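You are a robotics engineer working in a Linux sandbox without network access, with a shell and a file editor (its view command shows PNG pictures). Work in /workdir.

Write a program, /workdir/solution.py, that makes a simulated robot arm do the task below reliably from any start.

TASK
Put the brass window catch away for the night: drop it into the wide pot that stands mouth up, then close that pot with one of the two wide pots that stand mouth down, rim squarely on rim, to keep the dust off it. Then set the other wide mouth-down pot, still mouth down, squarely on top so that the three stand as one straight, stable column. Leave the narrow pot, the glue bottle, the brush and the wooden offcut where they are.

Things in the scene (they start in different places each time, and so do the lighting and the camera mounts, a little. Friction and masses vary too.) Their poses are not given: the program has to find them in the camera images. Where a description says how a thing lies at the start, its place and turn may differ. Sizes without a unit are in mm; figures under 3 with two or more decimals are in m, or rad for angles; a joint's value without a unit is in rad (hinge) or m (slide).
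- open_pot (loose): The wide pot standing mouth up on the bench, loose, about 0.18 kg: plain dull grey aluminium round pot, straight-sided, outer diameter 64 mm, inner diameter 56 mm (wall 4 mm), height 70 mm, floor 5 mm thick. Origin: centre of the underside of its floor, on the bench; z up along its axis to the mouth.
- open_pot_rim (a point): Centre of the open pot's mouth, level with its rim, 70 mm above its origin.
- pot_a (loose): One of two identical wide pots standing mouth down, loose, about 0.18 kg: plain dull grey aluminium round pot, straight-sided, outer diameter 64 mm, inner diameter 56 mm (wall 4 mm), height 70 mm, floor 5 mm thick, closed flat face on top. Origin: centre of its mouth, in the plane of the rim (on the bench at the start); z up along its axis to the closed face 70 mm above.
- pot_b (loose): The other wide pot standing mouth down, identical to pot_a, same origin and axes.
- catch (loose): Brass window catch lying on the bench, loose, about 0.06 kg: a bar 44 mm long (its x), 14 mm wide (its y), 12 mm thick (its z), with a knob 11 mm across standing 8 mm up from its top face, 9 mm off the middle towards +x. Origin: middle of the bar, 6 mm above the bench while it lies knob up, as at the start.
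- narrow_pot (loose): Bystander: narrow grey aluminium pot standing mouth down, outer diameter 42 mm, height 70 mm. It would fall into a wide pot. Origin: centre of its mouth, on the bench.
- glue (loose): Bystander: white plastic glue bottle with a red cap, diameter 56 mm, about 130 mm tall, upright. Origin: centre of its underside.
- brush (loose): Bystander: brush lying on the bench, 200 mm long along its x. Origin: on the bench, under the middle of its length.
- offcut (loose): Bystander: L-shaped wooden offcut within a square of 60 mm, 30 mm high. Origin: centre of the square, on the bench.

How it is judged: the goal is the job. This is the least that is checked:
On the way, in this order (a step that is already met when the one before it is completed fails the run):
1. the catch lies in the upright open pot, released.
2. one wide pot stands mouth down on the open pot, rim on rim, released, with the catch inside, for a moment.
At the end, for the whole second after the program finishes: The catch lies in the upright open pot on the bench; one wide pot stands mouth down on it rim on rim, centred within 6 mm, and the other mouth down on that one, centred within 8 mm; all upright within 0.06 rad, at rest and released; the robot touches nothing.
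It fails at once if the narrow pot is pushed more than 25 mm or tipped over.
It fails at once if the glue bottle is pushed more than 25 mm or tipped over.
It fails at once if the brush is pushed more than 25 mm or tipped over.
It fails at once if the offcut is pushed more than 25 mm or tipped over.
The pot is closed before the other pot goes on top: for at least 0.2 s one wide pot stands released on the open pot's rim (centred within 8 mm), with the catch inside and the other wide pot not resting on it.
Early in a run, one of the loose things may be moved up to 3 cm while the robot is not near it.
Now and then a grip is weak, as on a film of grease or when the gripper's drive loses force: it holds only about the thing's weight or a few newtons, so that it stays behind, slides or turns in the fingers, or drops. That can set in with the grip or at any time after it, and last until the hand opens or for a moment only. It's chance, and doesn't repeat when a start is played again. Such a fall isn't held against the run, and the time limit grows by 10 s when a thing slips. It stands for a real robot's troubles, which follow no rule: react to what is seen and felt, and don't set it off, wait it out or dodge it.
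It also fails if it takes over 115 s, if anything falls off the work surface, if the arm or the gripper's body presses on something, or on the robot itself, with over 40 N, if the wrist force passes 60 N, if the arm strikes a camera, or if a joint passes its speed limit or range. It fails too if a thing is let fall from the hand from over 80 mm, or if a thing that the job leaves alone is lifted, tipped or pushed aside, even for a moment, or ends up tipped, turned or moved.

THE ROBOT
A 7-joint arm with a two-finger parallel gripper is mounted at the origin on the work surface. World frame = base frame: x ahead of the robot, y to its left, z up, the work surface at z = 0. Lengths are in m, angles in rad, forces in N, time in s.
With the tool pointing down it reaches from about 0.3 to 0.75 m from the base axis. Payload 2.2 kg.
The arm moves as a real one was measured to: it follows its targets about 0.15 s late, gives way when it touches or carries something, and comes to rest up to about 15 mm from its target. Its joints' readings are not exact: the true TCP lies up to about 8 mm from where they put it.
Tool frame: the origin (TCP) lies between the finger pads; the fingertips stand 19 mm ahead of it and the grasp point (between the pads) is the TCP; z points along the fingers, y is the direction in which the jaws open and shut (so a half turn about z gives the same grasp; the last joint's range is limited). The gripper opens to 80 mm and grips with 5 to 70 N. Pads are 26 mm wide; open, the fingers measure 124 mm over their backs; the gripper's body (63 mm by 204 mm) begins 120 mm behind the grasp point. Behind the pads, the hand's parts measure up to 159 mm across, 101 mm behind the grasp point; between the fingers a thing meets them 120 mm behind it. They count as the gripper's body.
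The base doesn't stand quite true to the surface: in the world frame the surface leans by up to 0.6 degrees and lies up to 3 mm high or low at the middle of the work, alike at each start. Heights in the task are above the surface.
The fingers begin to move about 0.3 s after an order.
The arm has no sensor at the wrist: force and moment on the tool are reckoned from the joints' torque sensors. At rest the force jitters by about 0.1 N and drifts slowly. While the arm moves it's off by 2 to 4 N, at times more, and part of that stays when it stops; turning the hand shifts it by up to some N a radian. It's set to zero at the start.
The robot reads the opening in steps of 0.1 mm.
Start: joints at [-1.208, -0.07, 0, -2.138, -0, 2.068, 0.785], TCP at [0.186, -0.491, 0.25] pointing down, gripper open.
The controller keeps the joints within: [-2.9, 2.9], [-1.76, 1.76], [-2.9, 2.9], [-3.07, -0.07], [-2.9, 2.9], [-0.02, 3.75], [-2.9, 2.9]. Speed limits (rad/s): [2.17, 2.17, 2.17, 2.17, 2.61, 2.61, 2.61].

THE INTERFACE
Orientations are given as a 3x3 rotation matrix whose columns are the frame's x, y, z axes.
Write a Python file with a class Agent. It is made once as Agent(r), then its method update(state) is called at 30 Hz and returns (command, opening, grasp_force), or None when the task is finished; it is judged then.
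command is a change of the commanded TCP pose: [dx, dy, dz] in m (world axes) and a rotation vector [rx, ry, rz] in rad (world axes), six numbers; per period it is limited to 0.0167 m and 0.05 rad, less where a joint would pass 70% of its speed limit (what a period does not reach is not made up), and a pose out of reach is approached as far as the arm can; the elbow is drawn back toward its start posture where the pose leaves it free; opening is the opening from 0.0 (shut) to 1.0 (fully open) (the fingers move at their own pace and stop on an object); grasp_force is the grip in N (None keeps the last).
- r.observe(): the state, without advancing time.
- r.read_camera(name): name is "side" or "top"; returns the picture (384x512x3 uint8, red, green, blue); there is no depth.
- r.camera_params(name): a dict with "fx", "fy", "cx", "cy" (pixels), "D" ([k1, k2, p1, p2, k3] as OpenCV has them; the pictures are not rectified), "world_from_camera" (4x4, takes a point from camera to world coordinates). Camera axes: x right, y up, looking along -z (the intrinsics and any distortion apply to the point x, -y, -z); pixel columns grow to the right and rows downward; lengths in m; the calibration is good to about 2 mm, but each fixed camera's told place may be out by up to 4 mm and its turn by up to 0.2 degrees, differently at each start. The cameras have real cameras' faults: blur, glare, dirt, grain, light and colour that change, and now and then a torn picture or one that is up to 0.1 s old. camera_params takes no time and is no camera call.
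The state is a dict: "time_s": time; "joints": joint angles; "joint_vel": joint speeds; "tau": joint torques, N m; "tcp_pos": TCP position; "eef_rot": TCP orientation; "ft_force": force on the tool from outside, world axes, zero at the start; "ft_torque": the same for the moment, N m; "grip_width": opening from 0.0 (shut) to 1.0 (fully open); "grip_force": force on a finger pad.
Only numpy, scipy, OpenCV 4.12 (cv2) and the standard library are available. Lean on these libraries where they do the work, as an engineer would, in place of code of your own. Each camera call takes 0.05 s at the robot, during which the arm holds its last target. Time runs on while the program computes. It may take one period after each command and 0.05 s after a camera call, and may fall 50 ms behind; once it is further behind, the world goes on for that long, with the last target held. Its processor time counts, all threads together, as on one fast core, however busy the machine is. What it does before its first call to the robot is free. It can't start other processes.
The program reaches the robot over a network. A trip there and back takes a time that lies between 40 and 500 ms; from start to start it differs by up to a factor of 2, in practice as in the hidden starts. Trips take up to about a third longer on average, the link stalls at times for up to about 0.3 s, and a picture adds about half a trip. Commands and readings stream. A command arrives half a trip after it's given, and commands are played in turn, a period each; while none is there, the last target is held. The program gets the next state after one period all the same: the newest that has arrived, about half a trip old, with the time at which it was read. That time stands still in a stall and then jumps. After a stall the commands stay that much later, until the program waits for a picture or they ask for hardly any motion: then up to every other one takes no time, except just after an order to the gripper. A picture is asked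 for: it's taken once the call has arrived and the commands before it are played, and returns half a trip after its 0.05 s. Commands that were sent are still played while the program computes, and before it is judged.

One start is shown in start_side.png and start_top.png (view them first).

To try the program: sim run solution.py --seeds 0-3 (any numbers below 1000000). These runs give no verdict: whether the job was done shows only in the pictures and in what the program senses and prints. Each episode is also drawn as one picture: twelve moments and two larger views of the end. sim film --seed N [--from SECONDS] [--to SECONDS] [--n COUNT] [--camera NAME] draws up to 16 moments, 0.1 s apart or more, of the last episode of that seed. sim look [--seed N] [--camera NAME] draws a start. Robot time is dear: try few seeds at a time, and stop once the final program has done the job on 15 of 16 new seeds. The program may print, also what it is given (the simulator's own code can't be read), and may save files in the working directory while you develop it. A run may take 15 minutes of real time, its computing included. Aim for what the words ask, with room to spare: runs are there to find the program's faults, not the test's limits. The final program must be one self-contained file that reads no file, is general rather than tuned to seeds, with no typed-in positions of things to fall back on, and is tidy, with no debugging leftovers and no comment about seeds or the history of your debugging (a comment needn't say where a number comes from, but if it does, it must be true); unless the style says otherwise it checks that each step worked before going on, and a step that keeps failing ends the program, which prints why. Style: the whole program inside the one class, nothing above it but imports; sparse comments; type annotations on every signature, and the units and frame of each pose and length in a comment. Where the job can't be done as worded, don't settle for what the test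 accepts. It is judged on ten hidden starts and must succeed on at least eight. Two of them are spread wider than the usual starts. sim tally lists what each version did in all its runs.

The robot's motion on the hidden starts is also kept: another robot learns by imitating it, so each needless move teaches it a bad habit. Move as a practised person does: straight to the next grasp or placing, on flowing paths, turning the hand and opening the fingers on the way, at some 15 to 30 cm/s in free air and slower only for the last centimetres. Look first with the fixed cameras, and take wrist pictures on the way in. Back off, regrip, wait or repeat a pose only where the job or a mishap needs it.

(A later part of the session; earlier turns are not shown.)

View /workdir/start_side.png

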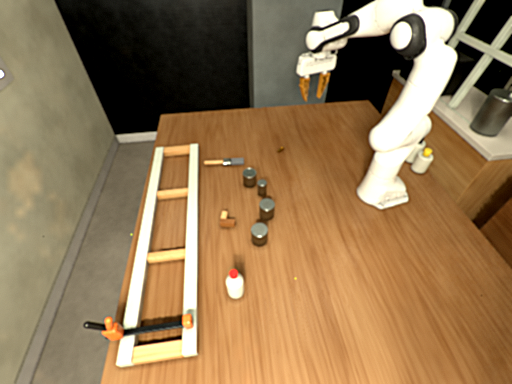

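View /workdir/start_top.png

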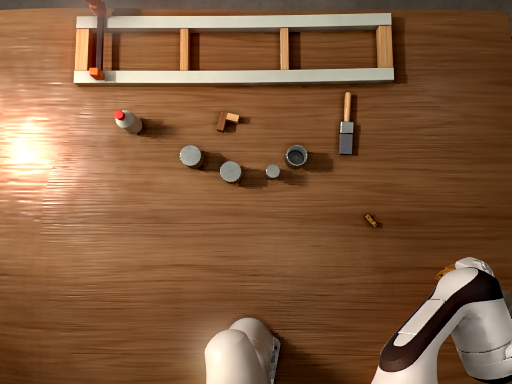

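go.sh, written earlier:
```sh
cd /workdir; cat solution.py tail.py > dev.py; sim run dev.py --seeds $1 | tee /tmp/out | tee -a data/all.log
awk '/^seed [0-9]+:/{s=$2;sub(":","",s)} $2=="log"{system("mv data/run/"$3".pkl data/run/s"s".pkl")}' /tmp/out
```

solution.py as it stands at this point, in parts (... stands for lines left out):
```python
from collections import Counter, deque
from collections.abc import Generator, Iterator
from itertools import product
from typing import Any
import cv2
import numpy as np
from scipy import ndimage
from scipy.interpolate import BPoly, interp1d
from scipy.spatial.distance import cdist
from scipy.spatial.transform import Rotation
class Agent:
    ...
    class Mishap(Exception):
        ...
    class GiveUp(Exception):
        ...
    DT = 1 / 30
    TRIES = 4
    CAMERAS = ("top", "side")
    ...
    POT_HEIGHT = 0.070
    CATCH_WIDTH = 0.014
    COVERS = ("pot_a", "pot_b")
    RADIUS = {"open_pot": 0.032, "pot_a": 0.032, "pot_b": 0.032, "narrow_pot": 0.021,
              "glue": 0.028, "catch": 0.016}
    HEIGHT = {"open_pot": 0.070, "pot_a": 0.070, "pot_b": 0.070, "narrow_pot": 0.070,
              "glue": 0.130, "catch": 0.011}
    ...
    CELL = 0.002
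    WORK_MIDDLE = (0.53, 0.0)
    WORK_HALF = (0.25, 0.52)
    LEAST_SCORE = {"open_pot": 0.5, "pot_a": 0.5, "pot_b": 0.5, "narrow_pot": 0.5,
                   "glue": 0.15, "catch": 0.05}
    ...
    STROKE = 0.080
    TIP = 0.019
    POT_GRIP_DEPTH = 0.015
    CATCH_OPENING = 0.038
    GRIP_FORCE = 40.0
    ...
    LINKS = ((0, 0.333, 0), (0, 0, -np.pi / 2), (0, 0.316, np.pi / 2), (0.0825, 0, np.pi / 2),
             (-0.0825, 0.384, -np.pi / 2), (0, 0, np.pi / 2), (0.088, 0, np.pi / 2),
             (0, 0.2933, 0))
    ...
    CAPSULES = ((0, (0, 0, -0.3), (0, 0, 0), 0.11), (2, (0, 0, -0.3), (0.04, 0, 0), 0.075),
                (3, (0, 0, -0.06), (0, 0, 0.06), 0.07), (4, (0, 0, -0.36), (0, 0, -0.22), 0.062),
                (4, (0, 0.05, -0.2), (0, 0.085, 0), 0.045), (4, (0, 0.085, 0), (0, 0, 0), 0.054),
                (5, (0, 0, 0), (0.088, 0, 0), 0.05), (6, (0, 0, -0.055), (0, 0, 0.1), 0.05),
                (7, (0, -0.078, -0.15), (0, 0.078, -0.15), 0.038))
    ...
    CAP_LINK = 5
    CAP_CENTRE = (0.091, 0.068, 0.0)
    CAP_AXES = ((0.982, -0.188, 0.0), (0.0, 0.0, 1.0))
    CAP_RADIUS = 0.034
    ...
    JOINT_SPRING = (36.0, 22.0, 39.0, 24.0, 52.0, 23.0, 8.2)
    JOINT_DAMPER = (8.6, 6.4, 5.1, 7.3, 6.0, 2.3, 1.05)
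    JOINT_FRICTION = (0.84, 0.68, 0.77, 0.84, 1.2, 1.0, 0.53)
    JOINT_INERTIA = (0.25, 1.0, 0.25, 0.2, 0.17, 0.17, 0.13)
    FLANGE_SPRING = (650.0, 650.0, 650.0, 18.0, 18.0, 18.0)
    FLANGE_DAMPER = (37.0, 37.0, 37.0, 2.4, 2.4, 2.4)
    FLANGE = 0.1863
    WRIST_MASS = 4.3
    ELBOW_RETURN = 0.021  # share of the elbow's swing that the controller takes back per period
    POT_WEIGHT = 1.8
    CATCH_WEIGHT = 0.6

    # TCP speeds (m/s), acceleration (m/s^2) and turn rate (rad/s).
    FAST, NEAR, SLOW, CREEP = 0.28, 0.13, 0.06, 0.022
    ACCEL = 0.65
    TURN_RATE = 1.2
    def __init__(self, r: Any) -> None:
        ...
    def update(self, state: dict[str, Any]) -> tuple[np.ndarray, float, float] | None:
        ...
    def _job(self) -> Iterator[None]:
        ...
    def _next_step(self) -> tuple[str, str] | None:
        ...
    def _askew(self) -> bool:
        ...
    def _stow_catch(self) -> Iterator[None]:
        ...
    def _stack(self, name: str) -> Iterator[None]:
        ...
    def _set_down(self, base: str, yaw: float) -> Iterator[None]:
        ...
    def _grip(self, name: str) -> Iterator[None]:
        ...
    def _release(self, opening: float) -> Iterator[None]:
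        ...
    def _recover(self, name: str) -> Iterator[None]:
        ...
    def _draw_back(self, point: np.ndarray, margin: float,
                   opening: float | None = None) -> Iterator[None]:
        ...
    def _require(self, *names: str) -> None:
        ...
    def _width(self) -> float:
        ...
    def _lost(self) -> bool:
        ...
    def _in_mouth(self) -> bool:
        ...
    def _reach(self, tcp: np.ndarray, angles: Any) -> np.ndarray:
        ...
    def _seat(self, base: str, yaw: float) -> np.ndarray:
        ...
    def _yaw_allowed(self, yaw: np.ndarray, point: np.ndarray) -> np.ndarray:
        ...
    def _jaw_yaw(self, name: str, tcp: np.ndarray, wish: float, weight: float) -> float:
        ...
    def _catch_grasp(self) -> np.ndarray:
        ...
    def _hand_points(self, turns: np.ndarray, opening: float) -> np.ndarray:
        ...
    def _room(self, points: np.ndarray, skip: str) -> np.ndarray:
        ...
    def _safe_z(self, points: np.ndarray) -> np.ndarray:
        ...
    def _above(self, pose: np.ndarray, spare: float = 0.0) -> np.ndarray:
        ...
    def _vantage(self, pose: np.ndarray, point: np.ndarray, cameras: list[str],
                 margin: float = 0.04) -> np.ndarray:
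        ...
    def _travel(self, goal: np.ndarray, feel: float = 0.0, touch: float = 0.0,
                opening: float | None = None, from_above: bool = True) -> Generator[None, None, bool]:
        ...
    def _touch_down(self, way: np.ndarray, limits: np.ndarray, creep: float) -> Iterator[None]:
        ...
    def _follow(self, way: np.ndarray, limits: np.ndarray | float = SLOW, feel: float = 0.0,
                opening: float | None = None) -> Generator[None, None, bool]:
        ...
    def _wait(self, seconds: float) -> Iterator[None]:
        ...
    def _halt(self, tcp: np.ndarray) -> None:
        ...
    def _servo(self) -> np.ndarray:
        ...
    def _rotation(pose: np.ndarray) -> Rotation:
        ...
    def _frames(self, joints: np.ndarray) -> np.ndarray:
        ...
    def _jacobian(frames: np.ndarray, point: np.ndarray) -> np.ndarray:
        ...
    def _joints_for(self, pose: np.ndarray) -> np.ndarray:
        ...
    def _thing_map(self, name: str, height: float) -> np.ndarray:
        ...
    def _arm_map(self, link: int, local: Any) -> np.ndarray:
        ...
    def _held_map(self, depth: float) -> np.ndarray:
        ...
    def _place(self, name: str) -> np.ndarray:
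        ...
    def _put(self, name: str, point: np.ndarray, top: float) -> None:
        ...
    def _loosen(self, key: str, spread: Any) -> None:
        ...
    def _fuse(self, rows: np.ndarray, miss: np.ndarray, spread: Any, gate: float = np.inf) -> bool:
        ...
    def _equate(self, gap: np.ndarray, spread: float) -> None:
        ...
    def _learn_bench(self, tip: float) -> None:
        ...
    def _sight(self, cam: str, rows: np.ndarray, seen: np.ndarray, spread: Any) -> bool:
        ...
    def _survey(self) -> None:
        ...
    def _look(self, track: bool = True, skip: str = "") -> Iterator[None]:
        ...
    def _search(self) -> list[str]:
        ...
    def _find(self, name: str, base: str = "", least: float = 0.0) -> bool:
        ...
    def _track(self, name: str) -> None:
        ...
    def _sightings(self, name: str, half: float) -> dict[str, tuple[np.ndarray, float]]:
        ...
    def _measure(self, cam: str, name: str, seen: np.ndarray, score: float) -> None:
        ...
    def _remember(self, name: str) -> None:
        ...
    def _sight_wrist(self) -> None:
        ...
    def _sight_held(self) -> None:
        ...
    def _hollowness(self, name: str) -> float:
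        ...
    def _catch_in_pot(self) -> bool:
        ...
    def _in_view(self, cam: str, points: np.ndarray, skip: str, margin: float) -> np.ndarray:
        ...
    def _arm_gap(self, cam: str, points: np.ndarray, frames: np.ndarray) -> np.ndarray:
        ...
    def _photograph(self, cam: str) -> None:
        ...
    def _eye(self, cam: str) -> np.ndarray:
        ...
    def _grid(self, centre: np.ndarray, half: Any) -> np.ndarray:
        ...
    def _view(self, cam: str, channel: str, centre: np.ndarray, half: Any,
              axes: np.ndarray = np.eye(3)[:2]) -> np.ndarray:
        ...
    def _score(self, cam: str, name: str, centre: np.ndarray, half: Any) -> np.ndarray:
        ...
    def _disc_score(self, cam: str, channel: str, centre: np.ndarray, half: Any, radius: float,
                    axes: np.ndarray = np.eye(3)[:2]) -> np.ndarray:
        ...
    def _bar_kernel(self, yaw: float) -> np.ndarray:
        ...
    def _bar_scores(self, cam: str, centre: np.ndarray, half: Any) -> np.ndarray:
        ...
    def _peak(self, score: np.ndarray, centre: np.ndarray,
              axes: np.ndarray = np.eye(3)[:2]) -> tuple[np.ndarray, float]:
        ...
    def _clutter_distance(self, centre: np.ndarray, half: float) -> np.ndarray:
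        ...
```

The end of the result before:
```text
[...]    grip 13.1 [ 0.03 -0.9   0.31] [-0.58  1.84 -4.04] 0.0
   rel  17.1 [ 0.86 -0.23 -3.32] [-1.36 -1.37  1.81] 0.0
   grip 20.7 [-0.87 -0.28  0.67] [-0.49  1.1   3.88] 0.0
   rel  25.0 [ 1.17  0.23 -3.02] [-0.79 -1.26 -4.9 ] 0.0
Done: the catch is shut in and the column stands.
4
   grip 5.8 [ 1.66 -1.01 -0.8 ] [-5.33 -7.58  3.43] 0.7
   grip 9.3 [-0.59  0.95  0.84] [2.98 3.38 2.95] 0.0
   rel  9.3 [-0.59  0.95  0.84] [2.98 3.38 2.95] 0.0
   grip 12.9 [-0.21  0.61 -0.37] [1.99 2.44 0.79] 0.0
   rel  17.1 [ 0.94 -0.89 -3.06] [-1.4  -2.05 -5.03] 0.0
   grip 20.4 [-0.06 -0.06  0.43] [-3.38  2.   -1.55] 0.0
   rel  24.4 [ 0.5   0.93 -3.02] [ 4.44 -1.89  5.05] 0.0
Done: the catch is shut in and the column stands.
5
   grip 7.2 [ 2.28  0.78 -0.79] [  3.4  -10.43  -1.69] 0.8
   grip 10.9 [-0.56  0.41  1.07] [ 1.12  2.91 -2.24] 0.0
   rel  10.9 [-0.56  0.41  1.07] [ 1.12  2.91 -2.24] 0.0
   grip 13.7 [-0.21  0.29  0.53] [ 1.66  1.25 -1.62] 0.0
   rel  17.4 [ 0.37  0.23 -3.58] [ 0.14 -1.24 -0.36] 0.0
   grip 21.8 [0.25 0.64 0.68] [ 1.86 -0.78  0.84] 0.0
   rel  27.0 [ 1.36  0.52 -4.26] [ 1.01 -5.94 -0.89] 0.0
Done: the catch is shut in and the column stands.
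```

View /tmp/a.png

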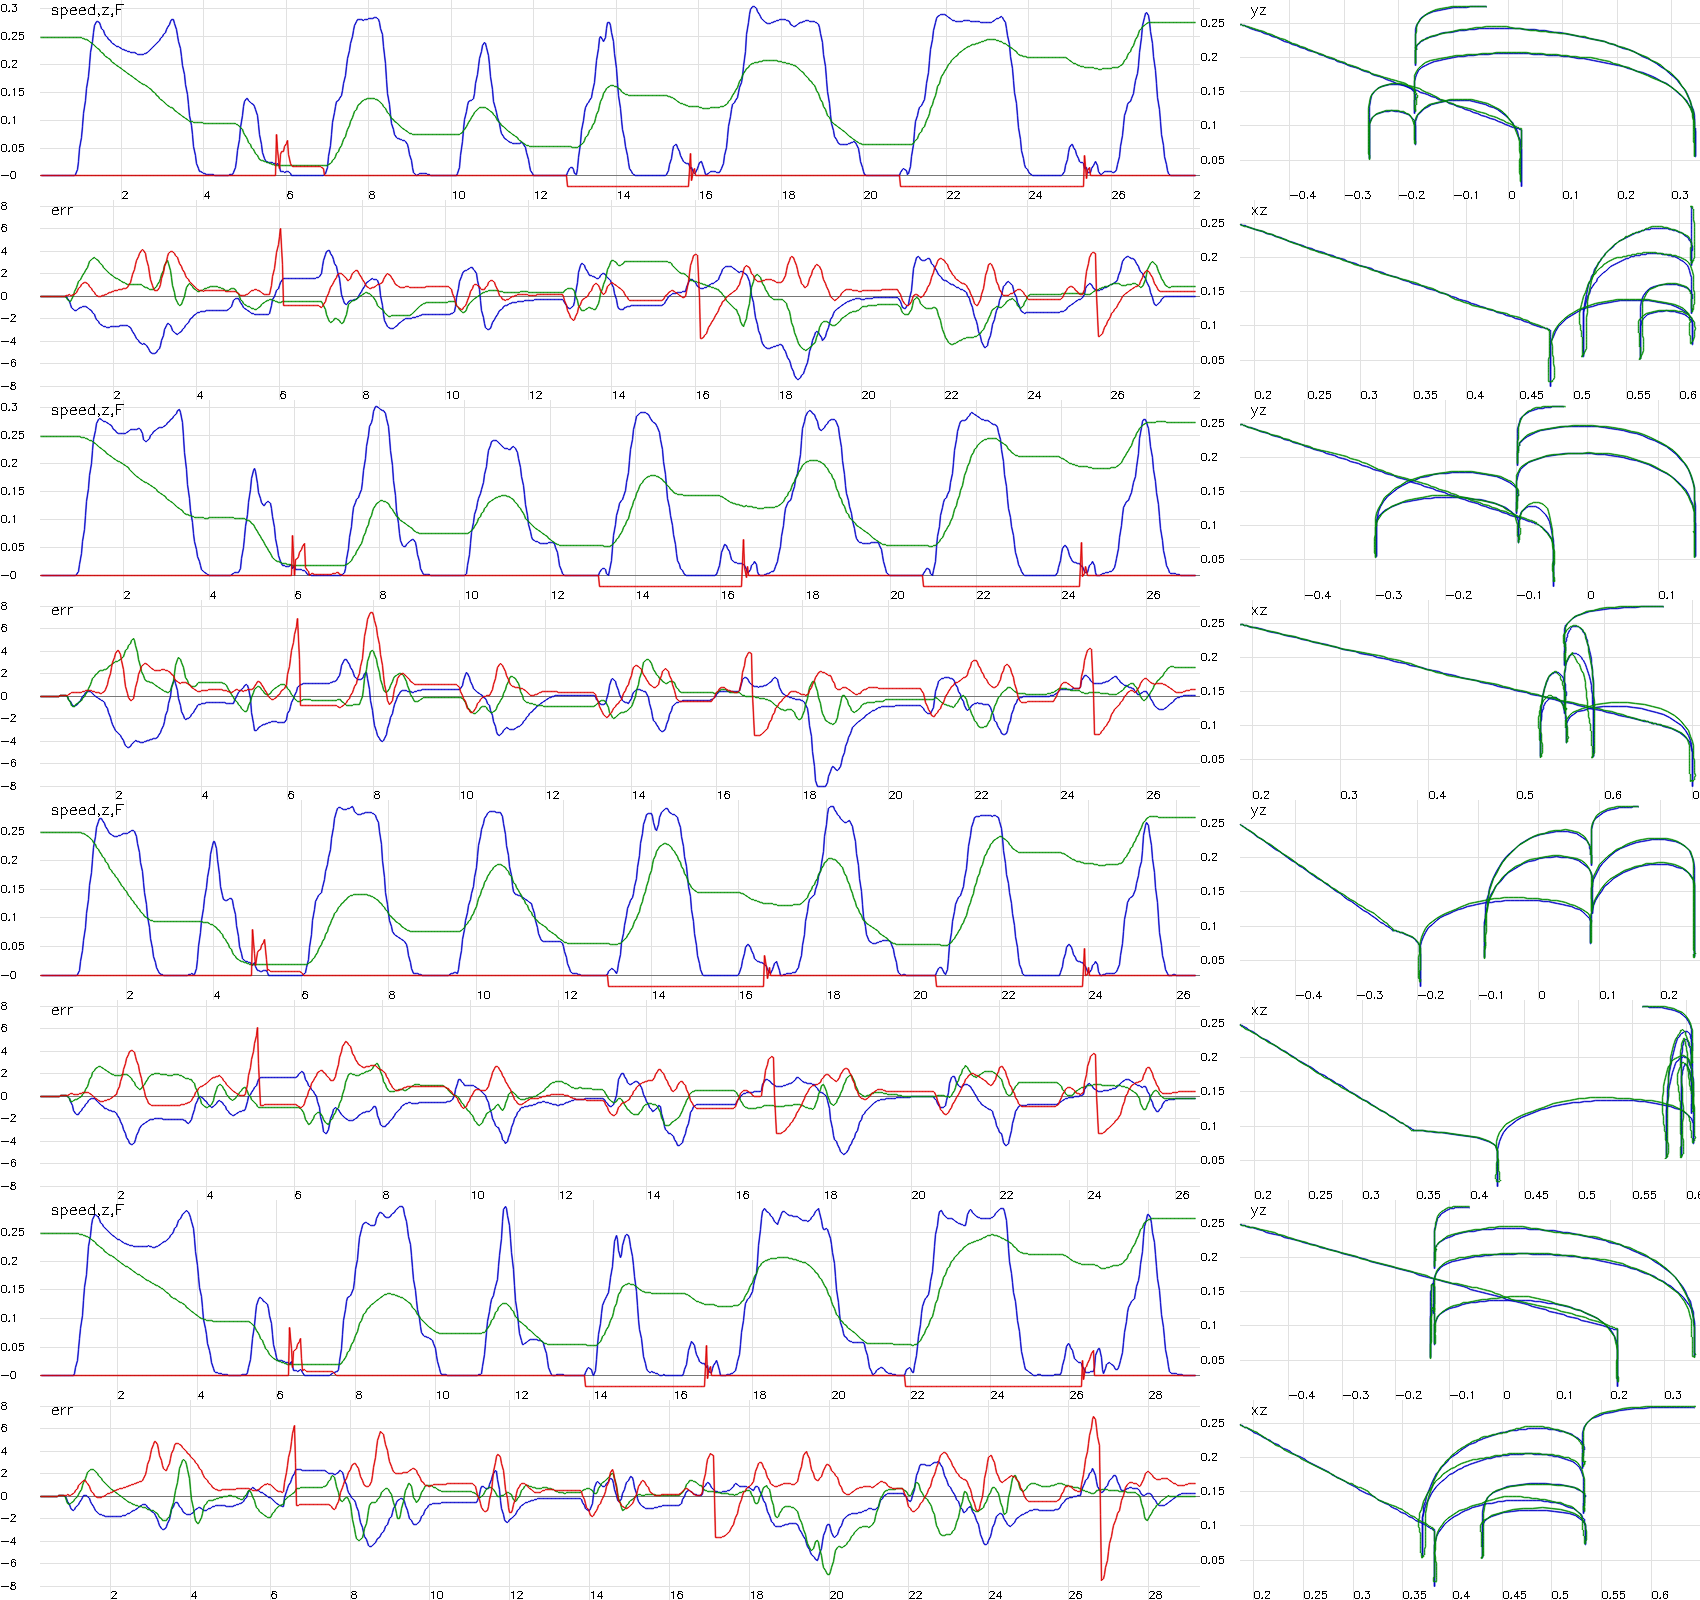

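```bash
cd /workdir; sed -i 's/JOINT_INERTIA = .*/JOINT_INERTIA = (0.27, 0.68, 0.16, 0.13, 0.14, 0.15, 0.13)/; s/WRIST_MASS = 4.3/WRIST_MASS = 4.7/' solution.py; bash go.sh 2-5
```

```text
seed 2: ran (32.45 s, 0.37 s of it while the program computed)
  peaks (forces smoothed over 0.04 s; joint_speed as a share of its limit): {'wrist_N': 8.25, 'joint_speed': 0.49}
  printed:
    4.3   sight top arm [1.6 0.9] sd1.0 
    4.6   MOVED pot_a [ 9.4 27.3  0.1] {'top': 0.12}
    6.2   touch z [2.4]
    6.2 grip catch [608.5 123.4  24.3] [ -7.3 -11.5   0. ] err [-0.6 -0.1 -1. ]
    6.6   sight top arm [0.4 1.3] sd1.0 
    7.1   w 11.5 held [0. 0. 0.] err [ 1.1  0.4 -0.3]
    10.1   sight top arm [-0.2 -0.1] sd1.1 
    10.3 release [405. 356.  78.] [-7.3] err [ 0.6  0.3 -0.5] est 
    13.7 grip pot_a [ 441.2 -131.3   55.2] [47.7  0.   0. ] err [ 0.2 -0.2  0.7]
    14.1   sight top arm [1.4 1.6] sd0.9 
    14.3   in pot True
    14.4   w 61.0 held [ -1.1   0.  -16.4] err [ 0.4 -0.2 -1.3]
    17.5   sight top arm [0.3 0.8] sd0.9 
    17.8   sight side arm [-1.7 -3.8] sd1.2 
    18.7   touch z [2.]
    18.7 release [405.3 357.1 127.7] [62.7] err [-0.3  1.   0. ] est [-0.7  1. ]
    23.2 grip pot_b [ 564.4 -233.3   54.6] [62.7  0.  -0. ] err [0.1 0.2 0.5]
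    23.6   sight top arm [ 0.4 -0.2] sd0.8 
    23.8   COLUMN pot_a top 0.69 [-0.9 -0.8] side 0.62 [-0.1 -2.5]
    23.9   w 60.5 held [  0.6   0.  -16.1] err [ 0.1 -0.5 -1.3]
    27.6   sight top arm [0.3 1. ] sd1.0 
    27.9   sight side arm [-2.5 -3.3] sd1.2 
    28.8   touch z [0.5]
    28.8 release [404.3 355.  197. ] [62.7] err [-0.4  0.6  0. ] est [-0.8  0.4]
    31.1   COLUMN pot_b top 0.69 [-1.7 -1.5]
    Done: the catch is shut in and the column stands.
    31.1 log 0.35584 dq [ 1.5  1.4  2.2 -2.  -0.5 -4.1 -0. ] bench [-1.3 -0.6  6.5] trim [-0.3 -0.9  0.3 -3.   2.3 -4.6]
seed 3: ran (27.9 s, 0.39 s of it while the program computed)
  peaks (forces smoothed over 0.04 s; joint_speed as a share of its limit): {'wrist_N': 11.92, 'joint_speed': 0.5}
  printed:
    3.5   sight top arm [-2.   1.3] sd0.9 
    3.8   MOVED catch [ 3.  -5.3 -0. ] {'side': 0.27}
    5.5   touch z [0.3]
    5.5 grip catch [ 434.9 -108.7   20.2] [-4.3 -0.   0. ] err [ 0.3  0.3 -1. ]
    5.9   sight top arm [ 0.3 -0.7] sd0.7 
    6.3   w 11.5 held [0. 0. 0.] err [ 1.3  0.2 -0.7]
    8.8   sight top arm [-0.7 -0.5] sd0.8 
    9.1 release [505.   21.6  75.2] [-4.3] err [-0.3 -0.2 -1.1] est 
    11.8 grip pot_b [ 666.  -156.4   55.2] [65.7  0.  -0. ] err [-0.3  0.9  0.7]
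    12.2   sight top arm [ 1.5 -1.3] sd0.9 
    12.6   in pot True
    12.6   w 60.4 held [  0.6   0.  -15.6] err [-0.1 -0.4 -1.2]
    14.9   sight top arm [0.1 0.5] sd1.1 
    15.2   sight side arm [-3.3  0.2] sd1.2 
    16.2   touch z [-0.1]
    16.2 release [505.   20.2 124.2] [80.7] err [-1.   0.5  0. ] est [-1.4  0.6]
    19.5 grip pot_a [424.2 260.7  55.4] [80.7 -0.  -0. ] err [-0.1  0.3  0.4]
    19.9   sight top arm [-0.5 -0.5] sd0.8 
    20.2   COLUMN pot_b top 0.74 [-1.5 -0.8] side 0.67 [-1.3 -0.7]
    20.3   w 61.6 held [  0.3   0.  -16.3] err [ 0.3  0.  -1.1]
    22.7   sight top arm [0.7 0.4] sd0.8 
    23.1   sight side arm [-0.4  2.4] sd1.2 
    24.1   touch z [-1.5]
    24.1 release [503.6  19.8 193. ] [80.7] err [ 0.4 -0.4  0. ] est [-0.1 -0.3]
    26.2   sight top arm [-0.5 -0.1] sd0.9 
    26.5   COLUMN pot_a top 0.70 [0.5 2.2]
    26.5   MOVED pot_a [ 0.3  2.4 -0.2] {'top': 0.7}
    Done: the catch is shut in and the column stands.
    26.5 log 0.36910 dq [ 0.2 -1.4  2.2 -3.9  2.1 -2.4 -0. ] bench [-0.7 -1.2  1.4] trim [-0.2 -0.2  0.3 -2.2  0.8 -3.1]
seed 4: ran (28.45 s, 0.39 s of it while the program computed)
  peaks (forces smoothed over 0.04 s; joint_speed as a share of its limit): {'wrist_N': 19.95, 'joint_speed': 0.52}
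  printed:
    3.2   sight top arm [-2.6  4. ] sd0.9 
    5.4   touch z [0.2]
    5.4 grip catch [ 428.3 -199.    19.7] [-122.3   -0.    -0. ] err [-0.5  0.8 -1. ]
    6.0   sight top arm [0.6 0.6] sd1.1 
    6.5   w 11.5 held [0. 0. 0.] err [ 1.3  0.  -0.7]
    9.6   sight top arm [-0.4 -2.3] sd0.9 
    9.9 release [609.6  81.7  75. ] [-97.3] err [ 0.  -0.1 -1.7] est 
    12.7 grip pot_b [598.7 253.7  55.9] [-82.3  -0.   -0. ] err [-0.2 -0.4  1.2]
    13.1   sight top arm [-0.5 -1.1] sd0.8 
    13.4   in pot True
    13.5   w 61.6 held [ -0.7   0.  -17.3] err [ 0.1 -0.3 -1.9]
    15.9   sight top arm [-0.4  0.2] sd0.8 
    16.2   sight side arm [-3.4  1.5] sd1.2 
    17.2   touch z [-1.]
    17.2 release [611.6  82.4 122.8] [-92.3] err [-0.6  0.5  0. ] est [-1.3  0.4]
    20.2 grip pot_a [589.7 -92.   55.6] [-92.3  -0.    0. ] err [0.4 0.  0.7]
    20.7   sight top arm [-0.  -0.6] sd0.8 
    21.0   COLUMN pot_b side 0.61 [-1.5  2.1]
    21.1   w 60.6 held [ -0.3   0.  -16.2] err [ 0.5  0.  -1.3]
    23.3   sight top arm [-0.3  0.4] sd0.8 
    23.6   sight side arm [-0.4  1.5] sd1.2 
    24.5   touch z [0.3]
    24.5 release [610.   83.4 195.6] [-92.3] err [-0.   0.4  0. ] est [-0.7  0.4]
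    26.7   sight top arm [-0.3  0.1] sd0.8 
    27.1   COLUMN pot_a top 0.72 [-0.3  0.6]
    Done: the catch is shut in and the column stands.
    27.1 log 0.34681 dq [-0.3  0.7  0.8 -5.   0.8 -3.   0. ] bench [-1.8 -0.5  3.7] trim [ 1.1  0.3  0.4  5.9 -5.5 -5.7]
seed 5: ran (31.76 s, 0.41 s of it while the program computed)
  peaks (forces smoothed over 0.04 s; joint_speed as a share of its limit): {'wrist_N': 13.08, 'joint_speed': 0.49}
  printed:
    5.0   sight top arm [-3.2  1. ] sd0.8 
    5.3   MOVED open_pot [ 19.2 -13.6  -0.1] {'top': 0.24, 'side': 0.27}
    6.6   touch z [1.5]
    6.6 grip catch [384.8 212.3  22.4] [69.2  0.   0. ] err [-0.2  0.5 -1. ]
    7.1   sight top arm [ 0.8 -0.3] sd0.7 
    7.5   w 11.5 held [0. 0. 0.] err [ 1.4  0.3 -0.7]
    10.9   sight top arm [-1.7  1.6] sd0.8 
    11.2 release [ 555.2 -142.9   75.1] [69.2] err [ 0.2 -0.6 -0.7] est 
    13.2 grip pot_b [ 434.1 -138.6   55.7] [69.2  0.   0. ] err [-1.7  0.2  1.7]
    13.7   sight top arm [-0.4  0.9] sd0.8 
    14.1   in pot False
    14.2   w 60.5 held [ -0.1   0.  -15.9] err [-1.1  0.2 -0.8]
    16.1   sight top arm [-0.1  0.2] sd0.8 
    16.5   sight side arm [0.2 3.7] sd1.2 
    17.6   touch z [0.2]
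    17.6 release [ 557.3 -144.8  125.4] [84.2] err [ 0.8 -0.3  0. ] est [ 0.5 -0.2]
    21.9 grip pot_a [375.  356.8  58.4] [84.2 -0.   0. ] err [-1.5  0.3  2.3]
    22.3   sight top arm [0.2 0.2] sd0.8 
    22.7   COLUMN pot_b top 0.79 [-0.2  1.2] side 0.54 [1.5 2.9]
    22.7   w 61.6 held [  0.5   0.  -16.6] err [-1.1 -0.4 -1.6]
    26.2   sight top arm [-0.4  0.6] sd1.0 
    26.5   sight side arm [0.3 4.6] sd1.2 
    27.6   touch z [-1.3]
    27.6 release [ 557.3 -145.4  194.1] [84.2] err [0.4 0.2 0. ] est [-0.1  0.5]
    30.0   sight top arm [ 0.7 -1.1] sd0.8 
    30.4   COLUMN pot_a top 0.74 [1.  4.9] side 0.60 [1.1 4. ]
    30.4   MOVED pot_a [ 0.5  4.4 -0.2] {'top': 0.74, 'side': 0.6}
    Done: the catch is shut in and the column stands.
    30.4 log 0.35509 dq [ 0.5 -0.2  2.6 -5.6  4.6 -1.9  0. ] bench [-1.  -2.8  4.2] trim [-0.1 -0.   0.3 -4.7  0.1 -2.2]
seed 2 drawn, picture: /workdir/pics/film_19_2.png
seed 3 drawn, picture: /workdir/pics/film_19_3.png
seed 4 drawn, picture: /workdir/pics/film_19_4.png
seed 5 drawn, picture: /workdir/pics/film_19_5.png
4 run
```

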